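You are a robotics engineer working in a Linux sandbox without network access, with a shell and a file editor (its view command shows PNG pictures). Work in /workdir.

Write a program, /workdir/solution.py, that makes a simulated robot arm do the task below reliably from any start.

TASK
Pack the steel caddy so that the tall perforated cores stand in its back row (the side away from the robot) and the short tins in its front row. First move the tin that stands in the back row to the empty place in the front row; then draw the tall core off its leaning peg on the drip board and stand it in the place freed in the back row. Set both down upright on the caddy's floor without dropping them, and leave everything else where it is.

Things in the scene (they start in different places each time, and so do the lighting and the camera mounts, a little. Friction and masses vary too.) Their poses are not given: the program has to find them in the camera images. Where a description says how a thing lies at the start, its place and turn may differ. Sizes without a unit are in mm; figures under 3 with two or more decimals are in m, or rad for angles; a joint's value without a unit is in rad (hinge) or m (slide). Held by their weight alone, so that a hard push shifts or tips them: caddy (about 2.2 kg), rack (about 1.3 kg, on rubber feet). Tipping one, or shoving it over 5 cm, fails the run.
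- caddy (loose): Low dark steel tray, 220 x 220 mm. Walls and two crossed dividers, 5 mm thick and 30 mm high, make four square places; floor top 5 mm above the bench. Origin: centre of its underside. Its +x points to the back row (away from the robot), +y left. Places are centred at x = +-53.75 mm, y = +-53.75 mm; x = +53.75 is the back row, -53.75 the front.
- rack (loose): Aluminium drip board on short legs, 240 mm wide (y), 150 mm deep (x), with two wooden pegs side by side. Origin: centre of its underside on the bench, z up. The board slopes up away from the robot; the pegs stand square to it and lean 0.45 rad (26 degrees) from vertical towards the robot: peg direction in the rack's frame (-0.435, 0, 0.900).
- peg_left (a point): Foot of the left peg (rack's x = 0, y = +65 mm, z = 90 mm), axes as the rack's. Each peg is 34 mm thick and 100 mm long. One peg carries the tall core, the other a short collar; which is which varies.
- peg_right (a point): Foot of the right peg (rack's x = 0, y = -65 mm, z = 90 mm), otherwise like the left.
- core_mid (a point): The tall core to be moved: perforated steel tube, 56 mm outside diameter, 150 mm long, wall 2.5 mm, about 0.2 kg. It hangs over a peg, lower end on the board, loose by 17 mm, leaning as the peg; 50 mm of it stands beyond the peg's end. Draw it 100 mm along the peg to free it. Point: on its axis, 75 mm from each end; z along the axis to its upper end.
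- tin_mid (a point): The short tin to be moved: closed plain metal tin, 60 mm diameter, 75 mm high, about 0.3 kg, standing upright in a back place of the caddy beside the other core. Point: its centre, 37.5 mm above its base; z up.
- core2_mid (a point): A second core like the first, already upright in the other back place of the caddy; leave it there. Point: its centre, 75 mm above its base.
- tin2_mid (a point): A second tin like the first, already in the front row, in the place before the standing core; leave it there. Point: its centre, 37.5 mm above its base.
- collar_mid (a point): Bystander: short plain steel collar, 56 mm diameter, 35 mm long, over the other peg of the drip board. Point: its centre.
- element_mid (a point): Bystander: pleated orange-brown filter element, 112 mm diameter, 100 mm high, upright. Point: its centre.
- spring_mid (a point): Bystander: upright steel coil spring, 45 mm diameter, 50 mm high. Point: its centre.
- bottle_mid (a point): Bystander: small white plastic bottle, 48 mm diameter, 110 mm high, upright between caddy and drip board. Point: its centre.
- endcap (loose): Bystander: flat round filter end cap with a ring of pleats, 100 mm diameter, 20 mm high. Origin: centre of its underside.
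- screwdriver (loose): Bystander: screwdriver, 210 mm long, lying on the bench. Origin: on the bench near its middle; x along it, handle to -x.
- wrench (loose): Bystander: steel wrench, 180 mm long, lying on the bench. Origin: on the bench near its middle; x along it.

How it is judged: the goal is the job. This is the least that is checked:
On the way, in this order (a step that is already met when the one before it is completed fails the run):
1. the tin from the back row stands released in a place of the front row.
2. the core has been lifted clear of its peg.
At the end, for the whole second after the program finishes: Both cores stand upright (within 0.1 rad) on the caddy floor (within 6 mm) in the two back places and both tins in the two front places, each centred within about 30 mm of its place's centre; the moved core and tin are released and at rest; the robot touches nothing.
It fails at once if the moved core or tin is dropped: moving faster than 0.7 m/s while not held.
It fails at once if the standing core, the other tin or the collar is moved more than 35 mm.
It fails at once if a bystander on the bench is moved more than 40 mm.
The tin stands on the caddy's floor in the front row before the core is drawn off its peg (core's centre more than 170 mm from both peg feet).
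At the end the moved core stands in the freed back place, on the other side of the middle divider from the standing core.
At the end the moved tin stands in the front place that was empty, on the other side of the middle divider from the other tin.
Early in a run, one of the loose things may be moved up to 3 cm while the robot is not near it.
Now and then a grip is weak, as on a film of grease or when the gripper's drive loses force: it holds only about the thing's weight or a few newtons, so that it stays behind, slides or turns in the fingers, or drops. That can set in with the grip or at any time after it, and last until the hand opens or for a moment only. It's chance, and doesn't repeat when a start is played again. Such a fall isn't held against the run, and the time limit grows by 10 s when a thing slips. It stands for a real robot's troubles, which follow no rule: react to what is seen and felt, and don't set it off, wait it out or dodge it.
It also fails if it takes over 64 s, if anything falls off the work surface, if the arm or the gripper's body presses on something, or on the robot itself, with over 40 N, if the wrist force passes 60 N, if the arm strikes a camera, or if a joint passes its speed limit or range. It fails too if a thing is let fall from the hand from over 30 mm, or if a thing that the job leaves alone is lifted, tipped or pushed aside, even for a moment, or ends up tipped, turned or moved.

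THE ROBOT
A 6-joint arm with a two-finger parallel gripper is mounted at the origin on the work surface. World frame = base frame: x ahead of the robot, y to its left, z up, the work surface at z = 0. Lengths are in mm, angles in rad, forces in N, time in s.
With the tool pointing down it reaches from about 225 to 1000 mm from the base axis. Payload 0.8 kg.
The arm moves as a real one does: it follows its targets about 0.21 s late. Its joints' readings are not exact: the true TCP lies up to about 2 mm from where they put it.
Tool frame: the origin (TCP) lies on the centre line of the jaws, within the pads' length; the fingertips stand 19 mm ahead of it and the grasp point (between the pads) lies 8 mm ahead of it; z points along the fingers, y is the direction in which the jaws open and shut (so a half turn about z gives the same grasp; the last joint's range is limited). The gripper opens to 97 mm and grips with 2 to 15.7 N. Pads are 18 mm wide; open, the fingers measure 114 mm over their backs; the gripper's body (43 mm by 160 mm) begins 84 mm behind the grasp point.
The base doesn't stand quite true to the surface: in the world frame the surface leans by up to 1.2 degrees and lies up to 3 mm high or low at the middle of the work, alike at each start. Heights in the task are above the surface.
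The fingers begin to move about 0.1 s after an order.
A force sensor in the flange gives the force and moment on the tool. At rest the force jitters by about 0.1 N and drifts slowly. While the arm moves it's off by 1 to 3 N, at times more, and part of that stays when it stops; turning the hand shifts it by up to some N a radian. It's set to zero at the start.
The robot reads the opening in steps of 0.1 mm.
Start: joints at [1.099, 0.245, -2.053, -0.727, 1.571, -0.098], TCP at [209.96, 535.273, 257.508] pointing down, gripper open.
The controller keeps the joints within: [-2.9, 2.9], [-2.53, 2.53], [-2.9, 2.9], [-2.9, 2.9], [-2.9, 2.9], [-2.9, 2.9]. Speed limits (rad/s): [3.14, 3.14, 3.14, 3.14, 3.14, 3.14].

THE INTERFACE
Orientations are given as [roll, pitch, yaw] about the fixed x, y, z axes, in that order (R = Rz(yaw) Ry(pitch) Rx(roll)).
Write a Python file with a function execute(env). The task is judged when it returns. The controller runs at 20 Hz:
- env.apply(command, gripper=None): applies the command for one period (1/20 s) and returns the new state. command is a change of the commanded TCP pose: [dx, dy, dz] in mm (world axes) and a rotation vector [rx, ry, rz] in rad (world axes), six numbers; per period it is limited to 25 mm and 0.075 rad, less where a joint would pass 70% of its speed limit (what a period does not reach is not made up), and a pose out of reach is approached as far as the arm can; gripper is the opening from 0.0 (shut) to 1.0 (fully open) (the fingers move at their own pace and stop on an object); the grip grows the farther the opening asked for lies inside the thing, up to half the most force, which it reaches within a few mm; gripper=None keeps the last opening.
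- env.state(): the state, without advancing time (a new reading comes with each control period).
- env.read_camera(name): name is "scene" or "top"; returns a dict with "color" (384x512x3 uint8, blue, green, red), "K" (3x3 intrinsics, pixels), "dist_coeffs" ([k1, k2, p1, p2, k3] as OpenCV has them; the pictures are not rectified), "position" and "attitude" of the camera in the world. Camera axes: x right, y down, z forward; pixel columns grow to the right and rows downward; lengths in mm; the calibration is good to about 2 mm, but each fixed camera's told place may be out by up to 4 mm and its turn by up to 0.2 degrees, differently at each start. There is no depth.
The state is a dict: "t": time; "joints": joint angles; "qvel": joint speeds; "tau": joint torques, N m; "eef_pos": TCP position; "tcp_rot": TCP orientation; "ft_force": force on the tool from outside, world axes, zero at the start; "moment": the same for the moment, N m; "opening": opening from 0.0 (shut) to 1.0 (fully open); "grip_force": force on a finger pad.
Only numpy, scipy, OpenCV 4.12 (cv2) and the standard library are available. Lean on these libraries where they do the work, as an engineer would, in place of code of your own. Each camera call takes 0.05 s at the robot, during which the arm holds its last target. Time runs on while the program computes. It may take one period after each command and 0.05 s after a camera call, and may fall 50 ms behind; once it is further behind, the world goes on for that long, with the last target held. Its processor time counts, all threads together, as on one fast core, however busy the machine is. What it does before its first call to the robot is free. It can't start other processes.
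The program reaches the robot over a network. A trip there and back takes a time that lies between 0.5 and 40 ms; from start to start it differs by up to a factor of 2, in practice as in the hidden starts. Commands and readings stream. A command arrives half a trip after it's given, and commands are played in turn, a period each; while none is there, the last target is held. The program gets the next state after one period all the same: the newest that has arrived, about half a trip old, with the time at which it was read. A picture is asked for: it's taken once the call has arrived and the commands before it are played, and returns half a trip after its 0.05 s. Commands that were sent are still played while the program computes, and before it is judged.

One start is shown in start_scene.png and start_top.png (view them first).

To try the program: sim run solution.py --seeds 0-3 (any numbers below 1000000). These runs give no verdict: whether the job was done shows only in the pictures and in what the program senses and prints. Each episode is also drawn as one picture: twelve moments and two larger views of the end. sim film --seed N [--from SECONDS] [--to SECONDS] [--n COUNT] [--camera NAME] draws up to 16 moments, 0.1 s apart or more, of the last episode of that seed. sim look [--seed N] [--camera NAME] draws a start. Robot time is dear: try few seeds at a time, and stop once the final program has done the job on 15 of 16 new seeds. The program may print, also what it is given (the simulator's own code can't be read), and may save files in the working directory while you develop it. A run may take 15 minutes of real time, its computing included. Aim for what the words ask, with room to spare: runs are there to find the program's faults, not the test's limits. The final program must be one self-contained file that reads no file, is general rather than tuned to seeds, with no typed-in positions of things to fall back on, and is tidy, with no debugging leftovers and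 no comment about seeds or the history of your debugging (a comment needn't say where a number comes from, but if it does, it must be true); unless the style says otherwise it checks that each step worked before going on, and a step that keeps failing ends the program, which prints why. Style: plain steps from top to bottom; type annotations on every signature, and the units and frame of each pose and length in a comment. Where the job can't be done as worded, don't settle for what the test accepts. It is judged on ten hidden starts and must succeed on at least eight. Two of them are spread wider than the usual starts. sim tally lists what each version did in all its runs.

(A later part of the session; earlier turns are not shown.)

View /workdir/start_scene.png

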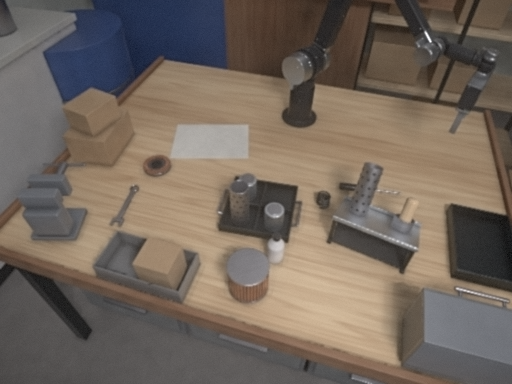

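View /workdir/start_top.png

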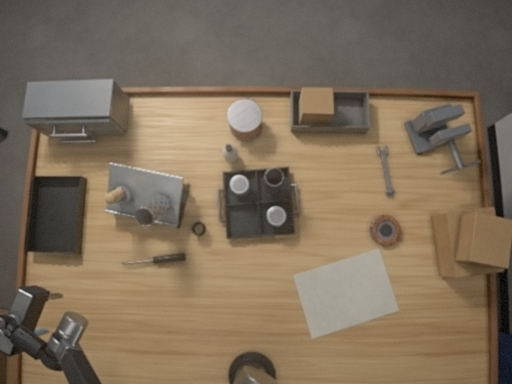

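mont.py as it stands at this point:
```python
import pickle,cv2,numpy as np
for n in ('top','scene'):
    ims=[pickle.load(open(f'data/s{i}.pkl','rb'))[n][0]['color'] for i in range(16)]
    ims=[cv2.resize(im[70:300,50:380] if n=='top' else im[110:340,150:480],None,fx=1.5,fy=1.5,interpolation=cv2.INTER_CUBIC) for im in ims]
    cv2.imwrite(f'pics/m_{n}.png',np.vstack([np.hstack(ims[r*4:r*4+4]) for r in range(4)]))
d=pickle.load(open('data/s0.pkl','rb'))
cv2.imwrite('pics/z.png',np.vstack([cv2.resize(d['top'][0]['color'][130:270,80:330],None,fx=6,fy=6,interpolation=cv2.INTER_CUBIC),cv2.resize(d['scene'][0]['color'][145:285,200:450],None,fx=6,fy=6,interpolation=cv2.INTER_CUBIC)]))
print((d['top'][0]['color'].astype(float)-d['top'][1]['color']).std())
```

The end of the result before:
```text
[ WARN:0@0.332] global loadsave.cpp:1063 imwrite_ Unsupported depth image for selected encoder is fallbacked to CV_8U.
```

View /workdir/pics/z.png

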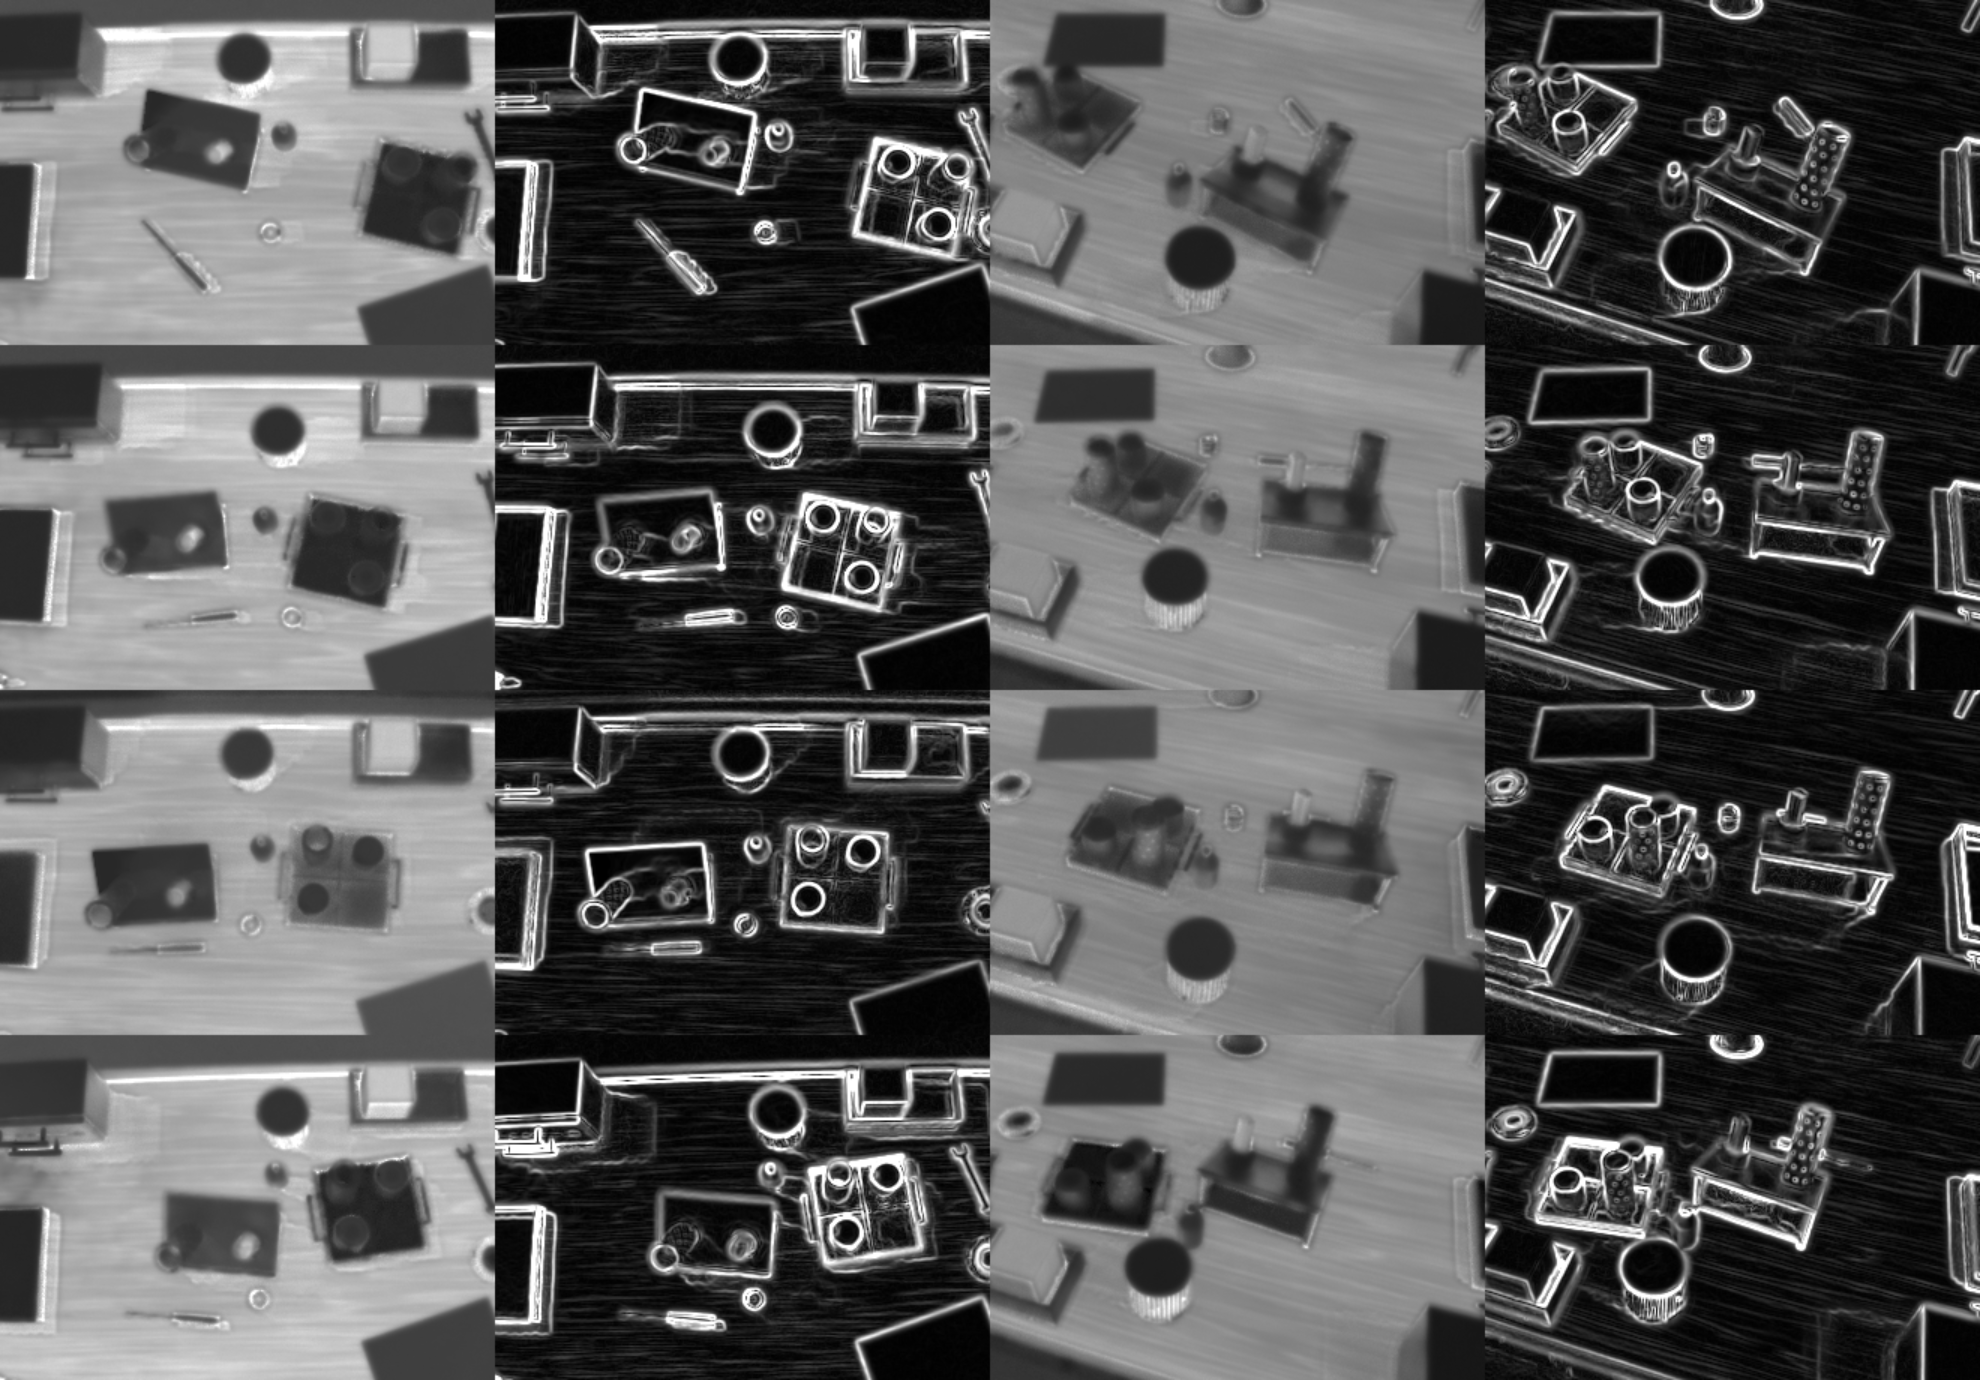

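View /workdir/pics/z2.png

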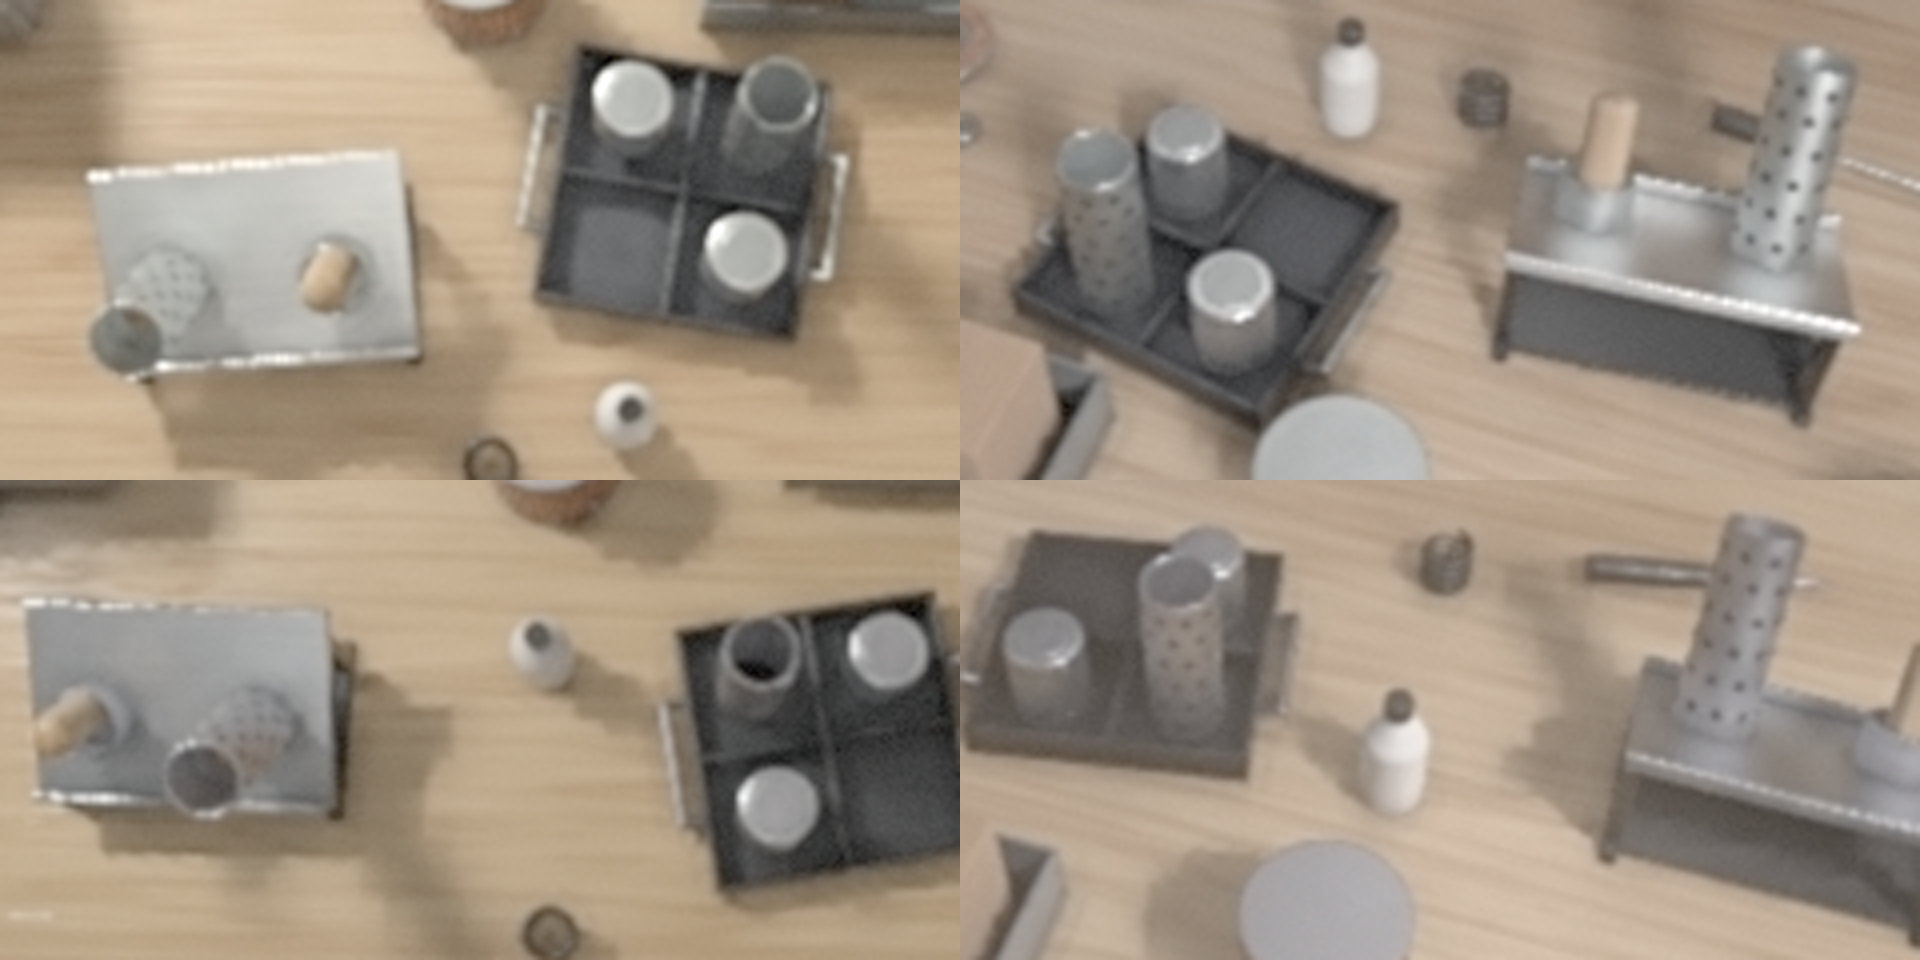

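```bash
cd /workdir; cat > p1.py <<'E'
"""Pack the caddy: tin from the back row to the front row, then the core from its peg to the back row.

Lengths are in mm, angles in rad, forces in N and times in s. A pose is a 4x4 matrix; poses and
points are in the world frame unless a comment names another one.
"""
from __future__ import annotations

from dataclasses import dataclass, replace
from typing import Any, Callable, Sequence

import cv2
import numpy as np
from scipy.ndimage import maximum_filter
from scipy.spatial.transform import Rotation

Array = np.ndarray
X, Y, Z = np.eye(3)

# The things, in mm.
CADDY_SIZE = (220.0, 220.0, 30.0)       # caddy frame
FLOOR = 5.0                             # top of the floor, caddy frame z
PLACE = 53.75                           # centres of the places, caddy frame +-x and +-y
TIN_RADIUS, TIN_LENGTH = 30.0, 75.0
CORE_RADIUS, CORE_LENGTH = 28.0, 150.0
PEG_RADIUS, PEG_LENGTH = 17.0, 100.0
PEG_Y, PEG_Z = 65.0, 90.0               # feet of the pegs, rack frame +-y and z
PEG_LEAN = 0.45                         # rad, towards the rack's -x
PEG_PLAY = 8.5                          # the core's axis can lie this far from the peg's
BOARD_SIZE = (150.0, 240.0, 6.0)        # along the slope, rack frame y, thickness


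# ---------------------------------------------------------------- geometry

def pose(position: Sequence[float] = (0, 0, 0), turn: Sequence[float] = (0, 0, 0)) -> Array:
    """Pose from a position (mm) and a rotation vector (rad), both in the parent frame."""
    result = np.eye(4)
    result[:3, :3] = cv2.Rodrigues(np.asarray(turn, float))[0]
    result[:3, 3] = position
    return result


def point(frame: Array, local: Sequence[float]) -> Array:
    """Points (mm) given in `frame`, expressed in its parent frame."""
    return np.asarray(local, float) @ frame[:3, :3].T + frame[:3, 3]


def unit(vector: Array) -> Array:
    return vector / np.maximum(np.linalg.norm(vector, axis=-1, keepdims=True), 1e-9)


def turned_about(centre: Array, turn: Array) -> Array:
    """World motion that turns by a rotation vector (rad) about a point (mm)."""
    return pose(centre, turn) @ pose(-centre)


def line(start: Array, end: Array) -> tuple[Array, Array]:
    """Points about 6 mm apart along a straight edge, and their tangents."""
    count = max(int(np.linalg.norm(end - start) / 6), 1)
    share = (np.arange(count)[:, None] + 0.5) / count
    return start + share * (end - start), np.tile(unit(end - start), (count, 1))


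@dataclass(frozen=True)
class Box:
    frame: Array                        # pose of the centre
    size: tuple[float, float, float]    # mm, along the frame's axes

    def edges(self, eye: Array) -> list[tuple[Array, Array]]:
        """Silhouette, in the own frame, seen from `eye` (mm, own frame)."""
        half, found = np.array(self.size) / 2, []
        for along, a, b in ((0, 1, 2), (1, 2, 0), (2, 0, 1)):
            for sign_a, sign_b in ((1, 1), (1, -1), (-1, 1), (-1, -1)):
                if (sign_a * eye[a] > half[a]) != (sign_b * eye[b] > half[b]):
                    ends = np.zeros((2, 3))
                    ends[:, along] = -half[along], half[along]
                    ends[:, a], ends[:, b] = sign_a * half[a], sign_b * half[b]
                    found.append(line(*ends))
        return found

    def hides(self, points: Array, eye: Array) -> Array:
        """Which of the points lie in or behind the solid (all in mm, own frame)."""
        half, rays = np.array(self.size) / 2 - 0.5, eye - points + 1e-9
        low, high = (-half - points) / rays, (half - points) / rays
        return np.maximum(np.minimum(low, high).max(1), 0) < np.maximum(low, high).min(1)


@dataclass(frozen=True)
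class Cylinder:
    frame: Array                        # pose of the centre, z along the axis
    radius: float                       # mm
    length: float                       # mm

    @property
    def centre(self) -> Array:
        return self.frame[:3, 3]

    @property
    def axis(self) -> Array:
        return self.frame[:3, 2]

    def edges(self, eye: Array) -> list[tuple[Array, Array]]:
        """Both rims and both flanks, in the own frame, seen from `eye` (mm, own frame)."""
        angles = np.linspace(0, 2 * np.pi, int(self.radius * 1.2), endpoint=False)
        ring = np.outer(np.cos(angles), X) + np.outer(np.sin(angles), Y)
        end = Z * self.length / 2
        found = [(self.radius * ring + sign * end, np.cross(Z, ring)) for sign in (1, -1)]
        spread = np.arccos(min(self.radius / np.hypot(eye[0], eye[1]), 1.0))
        for angle in np.arctan2(eye[1], eye[0]) + np.array([spread, -spread]):
            flank = self.radius * (np.cos(angle) * X + np.sin(angle) * Y)
            found.append(line(flank - end, flank + end))
        return found

    def hides(self, points: Array, eye: Array) -> Array:
        """Which of the points lie in or behind the solid (all in mm, own frame)."""
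        rays, half = eye - points + 1e-9, self.length / 2 - 0.5
        low, high = (-half - points[:, 2]) / rays[:, 2], (half - points[:, 2]) / rays[:, 2]
        first, last = np.maximum(np.minimum(low, high), 0), np.maximum(low, high)
        nearest = -(points[:, :2] * rays[:, :2]).sum(1) / (rays[:, :2] ** 2).sum(1)
        passing = points[:, :2] + np.clip(nearest, first, last)[:, None] * rays[:, :2]
        return (first < last) & (np.linalg.norm(passing, axis=1) < self.radius - 0.5)


Solid = Box | Cylinder


def moved(solids: Sequence[Solid], motion: Array) -> list[Solid]:
    return [replace(solid, frame=motion @ solid.frame) for solid in solids]


def tray_model() -> Box:
    """The caddy's outer shape, caddy frame."""
    return Box(pose(Z * CADDY_SIZE[2] / 2), CADDY_SIZE)


def caddy_model(side: int) -> list[Solid]:
    """Tray, tin to move, standing core and other tin, caddy frame; the first tin is at y = side * PLACE."""
    def standing(row: int, column: int, radius: float, length: float) -> Cylinder:
        return Cylinder(pose((row * PLACE, column * PLACE, FLOOR + length / 2)), radius, length)
    return [tray_model(), standing(1, side, TIN_RADIUS, TIN_LENGTH),
            standing(1, -side, CORE_RADIUS, CORE_LENGTH), standing(-1, -side, TIN_RADIUS, TIN_LENGTH)]


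def peg_foot(side: int) -> Array:
    """Pose of a peg's foot, rack frame, z along the peg; side is +1 for the left peg."""
    return pose((0, side * PEG_Y, PEG_Z), -PEG_LEAN * Y)


def rack_model(side: int) -> list[Solid]:
    """Board, core and bare peg, rack frame; the core hangs on the peg at y = side * PEG_Y."""
    return [Box(peg_foot(0) @ pose(-Z * BOARD_SIZE[2] / 2), BOARD_SIZE),
            Cylinder(peg_foot(side) @ pose((-PEG_PLAY, 0, CORE_LENGTH / 2)), CORE_RADIUS, CORE_LENGTH),
            Cylinder(peg_foot(-side) @ pose(Z * PEG_LENGTH / 2), PEG_RADIUS, PEG_LENGTH)]


# ---------------------------------------------------------------- vision

class View:
    """One undistorted picture with its camera and its edge image."""

    def __init__(self, shot: dict[str, Any]) -> None:
        self.intrinsics = np.array(shot["K"], float)
        self.eye = np.array(shot["position"], float)    # mm
        self.axes = Rotation.from_euler("xyz", shot["attitude"]).as_matrix()
        self.colour = cv2.undistort(shot["color"], self.intrinsics, np.array(shot["dist_coeffs"])).astype(np.float32)
        self.grey = cv2.cvtColor(self.colour, cv2.COLOR_BGR2GRAY)
        self.warmth = self.colour[..., 2] - self.colour[..., 0]
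        gain = 1 / (cv2.blur(self.grey, (5, 5)) + 25)
        self.slopes = cv2.merge([cv2.Sobel(channel, cv2.CV_32F, dx, 1 - dx, scale=weight / 8) * gain
                                 for channel, weight in ((self.grey, 1.0), (self.warmth, 1.5)) for dx in (1, 0)])

    def project(self, points: Array) -> Array:
        """Pixels of world points (mm)."""
        seen = (points - self.eye) @ (self.axes @ self.intrinsics.T)
        return seen[..., :2] / seen[..., 2:]

    def contrast(self, pixels: Array, normals: Array) -> Array:
        """Relative change of colour per pixel along the normals, for a 2-D array of pixels."""
        slopes = cv2.remap(self.slopes, pixels.astype(np.float32), None, cv2.INTER_LINEAR)
        nx, ny = normals[..., 0].astype(np.float32), normals[..., 1].astype(np.float32)
        across = np.hypot(slopes[..., 0] * nx + slopes[..., 1] * ny, slopes[..., 2] * nx + slopes[..., 3] * ny)
        along = np.hypot(slopes[..., 0] * ny - slopes[..., 1] * nx, slopes[..., 2] * ny - slopes[..., 3] * nx)
        return np.maximum(across - 0.7 * along, 0)

    def outline(self, solids: Sequence[Solid], others: Sequence[Solid]) -> tuple[Array, Array]:
        """Edge points (mm) of the solids that neither they nor the others hide, and their normals in the picture."""
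        points, tangents = [], []
        for solid in solids:
            for where, direction in solid.edges(point(np.linalg.inv(solid.frame), self.eye)):
                points.append(point(solid.frame, where))
                tangents.append(direction @ solid.frame[:3, :3].T)
        points, tangents = np.vstack(points), np.vstack(tangents)
        for solid in (*solids, *others):
            inverse = np.linalg.inv(solid.frame)
            seen = ~solid.hides(point(inverse, points), point(inverse, self.eye))
            points, tangents = points[seen], tangents[seen]
        along = unit(self.project(points + tangents) - self.project(points))
        return points, along[:, ::-1] * (1, -1)


def edge_evidence(contrast: Array) -> Array:
    """0 on plain or grained ground, towards 1 on a clear edge."""
    return contrast ** 2 / (contrast ** 2 + 0.04 ** 2)


def scores(views: Sequence[View], solids: Sequence[Solid], others: Sequence[Solid], shifts: Array) -> Array:
    """Share of the solids' outline that the pictures bear out, for each shift (mm) of the solids."""
    total, count = np.zeros(len(shifts)), 1e-9
    for view in views:
        points, normals = view.outline(solids, others)
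        if len(points):
            total += edge_evidence(view.contrast(view.project(points + shifts[:, None]), normals)).sum(1)
            count += len(points)
    return total / count


def score(views: Sequence[View], solids: Sequence[Solid], others: Sequence[Solid] = ()) -> float:
    return float(scores(views, solids, others, np.zeros((1, 3)))[0])


def grid(*axes: tuple[Array, float, float]) -> Array:
    """Shifts (mm) on a grid; each axis is a direction, a reach to either side (mm) and a step (mm)."""
    ticks = [step * np.arange(-(reach // step), reach // step + 1) for _, reach, step in axes]
    return np.stack(np.meshgrid(*ticks), -1).reshape(-1, len(axes)) @ np.array([axis[0] for axis in axes])


def search(views: Sequence[View], solids: Sequence[Solid], others: Sequence[Solid], shifts: Array,
           turns: Sequence[Array] = (np.zeros(3),)) -> Array:
    """The best world motion among all shifts (mm) and turns (rad, about the first solid's centre)."""
    best, motion = -1.0, np.eye(4)
    for turn in turns:
        turning = turned_about(solids[0].frame[:3, 3], turn)
        values = scores(views, moved(solids, turning), others, shifts)
        if values.max() > best:
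            best, motion = values.max(), pose(shifts[values.argmax()]) @ turning
    return motion


def refine(views: Sequence[View], solids: Sequence[Solid], others: Sequence[Solid],
           slides: Sequence[Array], turns: Sequence[Array] = ()) -> Array:
    """World motion, along `slides` and about `turns`, that lays the outline on the nearest edges."""
    offsets = np.arange(-4, 4.01, 0.25)     # pixels along an edge's normal
    motion = np.eye(4)
    for width in (2.0, 1.5, 1.2, 1.0, 1.0, 1.0):    # pixels
        current = moved(solids, motion)
        centre = current[0].frame[:3, 3]
        rows, misses = [0.02 * np.eye(len(slides) + len(turns))], [np.zeros(len(slides) + len(turns))]
        for view in views:
            points, normals = view.outline(current, others)
            if not len(points):
                continue
            pixels = view.project(points)
            profile = view.contrast(pixels[:, None] + offsets[:, None] * normals[:, None], normals[:, None])
            peaks = (profile >= np.roll(profile, 1, 1)) & (profile >= np.roll(profile, -1, 1))
            merit = peaks * np.sqrt(profile) * edge_evidence(profile) * np.exp(-0.5 * (offsets / width) ** 2)
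            pick = merit.argmax(1)
            weight = np.sqrt(edge_evidence(profile[np.arange(len(pick)), pick])) / (1 + (offsets[pick] / width) ** 2)
            steps = [*slides, *(np.cross(axis, points - centre) / 100 for axis in turns)]
            rows.append(weight[:, None] * np.stack([((view.project(points + step) - pixels) * normals).sum(1)
                                                    for step in steps], 1))
            misses.append(weight * offsets[pick])
        amount = np.linalg.lstsq(np.vstack(rows), np.concatenate(misses), rcond=None)[0]
        turn = amount[len(slides):] @ np.reshape(turns, (-1, 3)) / 100
        motion = pose(amount[:len(slides)] @ np.array(slides)) @ turned_about(centre, turn) @ motion
    return motion


def grey_rectangles(top: View, height: float, size: tuple[float, float]) -> list[Array]:
    """Poses on the bench of the likeliest grey or dark rectangles (x by y, mm) at a height (mm) within reach."""
    cell = 5.0      # mm
    ground = np.stack(np.meshgrid(np.arange(100, 1050, cell), np.arange(-800, 800, cell), [height],
                                  indexing="ij"), -1)[:, :, 0]
    pixels = top.project(ground).astype(np.float32)
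    grey, warmth = (cv2.remap(channel, pixels, None, cv2.INTER_LINEAR) for channel in (top.grey, top.warmth))
    tint = warmth / (grey + 10)
    wood = tint > np.percentile(tint, 60)
    foreign = np.maximum(np.clip(2.5 - 3 * tint / np.median(tint[wood]), 0, 1),
                         np.clip(3 - 5 * grey / np.median(grey[wood]), 0, 1)).astype(np.float32)
    u, v = np.meshgrid(*[cell * np.arange(-42, 43)] * 2, indexing="ij")
    yaws, responses = np.arange(-0.72, 0.73, 0.08), []
    for yaw in yaws:
        outside = np.maximum(np.abs(u * np.cos(yaw) + v * np.sin(yaw)) - size[0] / 2,
                             np.abs(v * np.cos(yaw) - u * np.sin(yaw)) - size[1] / 2)
        inner, border = outside < 0, (outside > 0) & (outside < 25)
        responses.append(cv2.filter2D(foreign, -1, (inner / inner.sum() - border / border.sum()).astype(np.float32)))
    best, best_yaw = np.max(responses, 0), yaws[np.argmax(responses, 0)]
    rows, columns = np.nonzero(best == maximum_filter(best, 25))
    order = np.argsort(-best[rows, columns])[:4]
    return [pose(ground[i, j] * (1, 1, 0), best_yaw[i, j] * Z) for i, j in zip(rows[order], columns[order])]


def find(views: Sequence[View], model: Callable[[int], list[Solid]], guesses: Sequence[Array]) -> tuple[float, Array, int]:
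    """Score, pose and side of the model's best match near any of the guessed poses; views[0] is the top view."""
    matches = []
    for guess in guesses:
        for side in (1, -1):
            frame = search(views[:1], moved(model(side), guess), (), grid((X, 16, 4), (Y, 16, 4)),
                           [-0.06 * Z, 0 * Z, 0.06 * Z]) @ guess
            frame = search(views, moved(model(side), frame), (), grid((X, 3, 3), (Y, 3, 3), (Z, 16, 4))) @ frame
            matches.append((score(views, moved(model(side), frame)), frame, side))
    global LAST; LAST = sorted([round(m[0],2) for m in matches])[::-1]
    _, frame, side = max(matches, key=lambda match: match[0])
    frame = refine(views, moved(model(side), frame), (), (X, Y, Z), (Z,)) @ frame
    return score(views, moved(model(side), frame)), frame, side
E
cat > t1.py <<'E'
import pickle,time,sys
import p1
from p1 import *
cv2.setNumThreads(1)
np.set_printoptions(precision=1,suppress=True,linewidth=200)
def draw(v,solids,others=(),c=None,s=4,w=60,h=55):
    c=v.project(solids[0].frame[:3,3]+Z*30) if c is None else c
    x0,y0=int(c[0]-w),int(c[1]-h)
    im=cv2.warpAffine((255*(v.colour/255)**.7).astype(np.uint8),np.array([[s,0,-x0*s],[0,s,-y0*s]],float),(2*w*s,2*h*s),flags=cv2.INTER_CUBIC)
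    for p in v.project(v.outline(solids,others)[0]):
        cv2.circle(im,tuple(np.round((p-(x0,y0))*s).astype(int)),1,(0,0,255),-1)
    return im
if __name__=='__main__':
  rows=[]
  for i in range(16):
    d=pickle.load(open(f'data/s{i}.pkl','rb'));t=time.process_time()
    vs=[View(d[n][0]) for n in ('top','scene')]
    sc,C,s=find(vs,caddy_model,grey_rectangles(vs[0],25,(220,220)));l1=p1.LAST[:4]
    sr,R,r=find(vs,rack_model,grey_rectangles(vs[0],90,(135,240)));l2=p1.LAST[:4]
    yaw=lambda T:round(np.arctan2(T[1,0],T[0,0]),2)
    print(i,round(time.process_time()-t,2),round(sc,2),C[:3,3],yaw(C),s,l1,'|',round(sr,2),R[:3,3],yaw(R),r,l2)
    rows.append(np.hstack([draw(v,moved(m,F)) for m,F in((caddy_model(s),C),(rack_model(r),R)) for v in vs]))
  for k in range(4): cv2.imwrite(f'pics/f{k}.png',np.vstack(rows[4*k:4*k+4]))
E
OPENBLAS_NUM_THREADS=1 python3 t1.py
```

View /workdir/pics/f0.png

```text
0 1.79 0.86 [ 551.1 -255.5   11.4] -0.24 1 [0.86, 0.6, 0.35, 0.3] | 0.34 [ 514.5 -234.3  -12.3] -0.23 -1 [0.35, 0.32, 0.3, 0.29]
1 1.78 0.84 [446.5 -68.2  -2.3] 0.22 1 [0.81, 0.63, 0.25, 0.23] | 0.59 [550.3 248.4   4.1] 0.1 -1 [0.53, 0.42, 0.38, 0.38]
2 1.94 0.87 [ 585.7 -179.6    2. ] -0.2 1 [0.87, 0.62, 0.33, 0.3] | 0.58 [543.8 213.2   2.3] -0.07 1 [0.62, 0.38, 0.37, 0.36]
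3 1.78 0.88 [ 604.6 -132.6   -1. ] 0.05 1 [0.86, 0.63, 0.26, 0.24] | 0.38 [576.1 372.9  -4.9] -0.38 -1 [0.36, 0.36, 0.35, 0.29]
4 1.76 0.87 [538.  -85.5   0.9] -0.2 1 [0.86, 0.59, 0.26, 0.25] | 0.37 [501.7 -61.8 -17.8] -0.18 -1 [0.37, 0.34, 0.3, 0.27]
5 1.76 0.87 [ 571.6 -190.5    0.2] -0.1 -1 [0.84, 0.61, 0.31, 0.31] | 0.6 [547.  316.9   3.5] 0.02 -1 [0.58, 0.42, 0.34, 0.32]
6 1.75 0.86 [577.5 -91.6  -2.4] -0.06 -1 [0.85, 0.62, 0.36, 0.33] | 0.33 [ 534.3 -101.4  -24.7] -0.08 1 [0.31, 0.27, 0.26, 0.24]
7 1.52 0.84 [602.2 -69.6   1.1] -0.14 1 [0.83, 0.57, 0.33, 0.3] | 0.37 [562.5 -51.  -13.6] -0.12 -1 [0.37, 0.35, 0.29, 0.28]
8 1.57 0.86 [ 555.6 -206.4   -2.8] 0.15 -1 [0.85, 0.62, 0.26, 0.25] | 0.58 [606.7 215.6   1.3] 0.19 1 [0.58, 0.41, 0.33, 0.32]
9 1.83 0.88 [ 608.8 -149.5    3. ] 0.14 -1 [0.86, 0.64, 0.33, 0.32] | 0.63 [552.3 168.3   8.9] -0.12 1 [0.61, 0.41, 0.36, 0.34]
10 1.82 0.85 [ 549.9 -189.9   -3.7] -0.17 1 [0.85, 0.6, 0.32, 0.28] | 0.61 [584.7 211.5   1.2] -0.15 1 [0.61, 0.36, 0.36, 0.34]
11 1.66 0.9 [ 598.7 -163.9   -1.3] -0.23 -1 [0.9, 0.64, 0.31, 0.31] | 0.6 [573.3 231.8   4.1] 0.25 1 [0.62, 0.43, 0.39, 0.3]
12 1.61 0.86 [ 649.4 -106.3   -5.9] -0.15 1 [0.86, 0.6, 0.27, 0.26] | 0.57 [574.9 234.   -4.6] 0.1 1 [0.58, 0.41, 0.38, 0.36]
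13 1.59 0.83 [ 566.4 -139.7    3.7] -0.12 1 [0.81, 0.57, 0.28, 0.27] | 0.37 [ 526.8 -124.8  -13.9] -0.11 -1 [0.37, 0.35, 0.27, 0.27]
14 1.67 0.85 [ 572.3 -155.4   -2.2] 0.18 -1 [0.83, 0.6, 0.31, 0.29] | 0.54 [578.7 359.2   3.1] -0.01 -1 [0.54, 0.38, 0.35, 0.31]
15 1.64 0.84 [649.   -1.   -2.5] -0.22 -1 [0.83, 0.52, 0.32, 0.3] | 0.35 [602.3   1.7 -22.2] -0.23 1 [0.32, 0.32, 0.25, 0.22]
```

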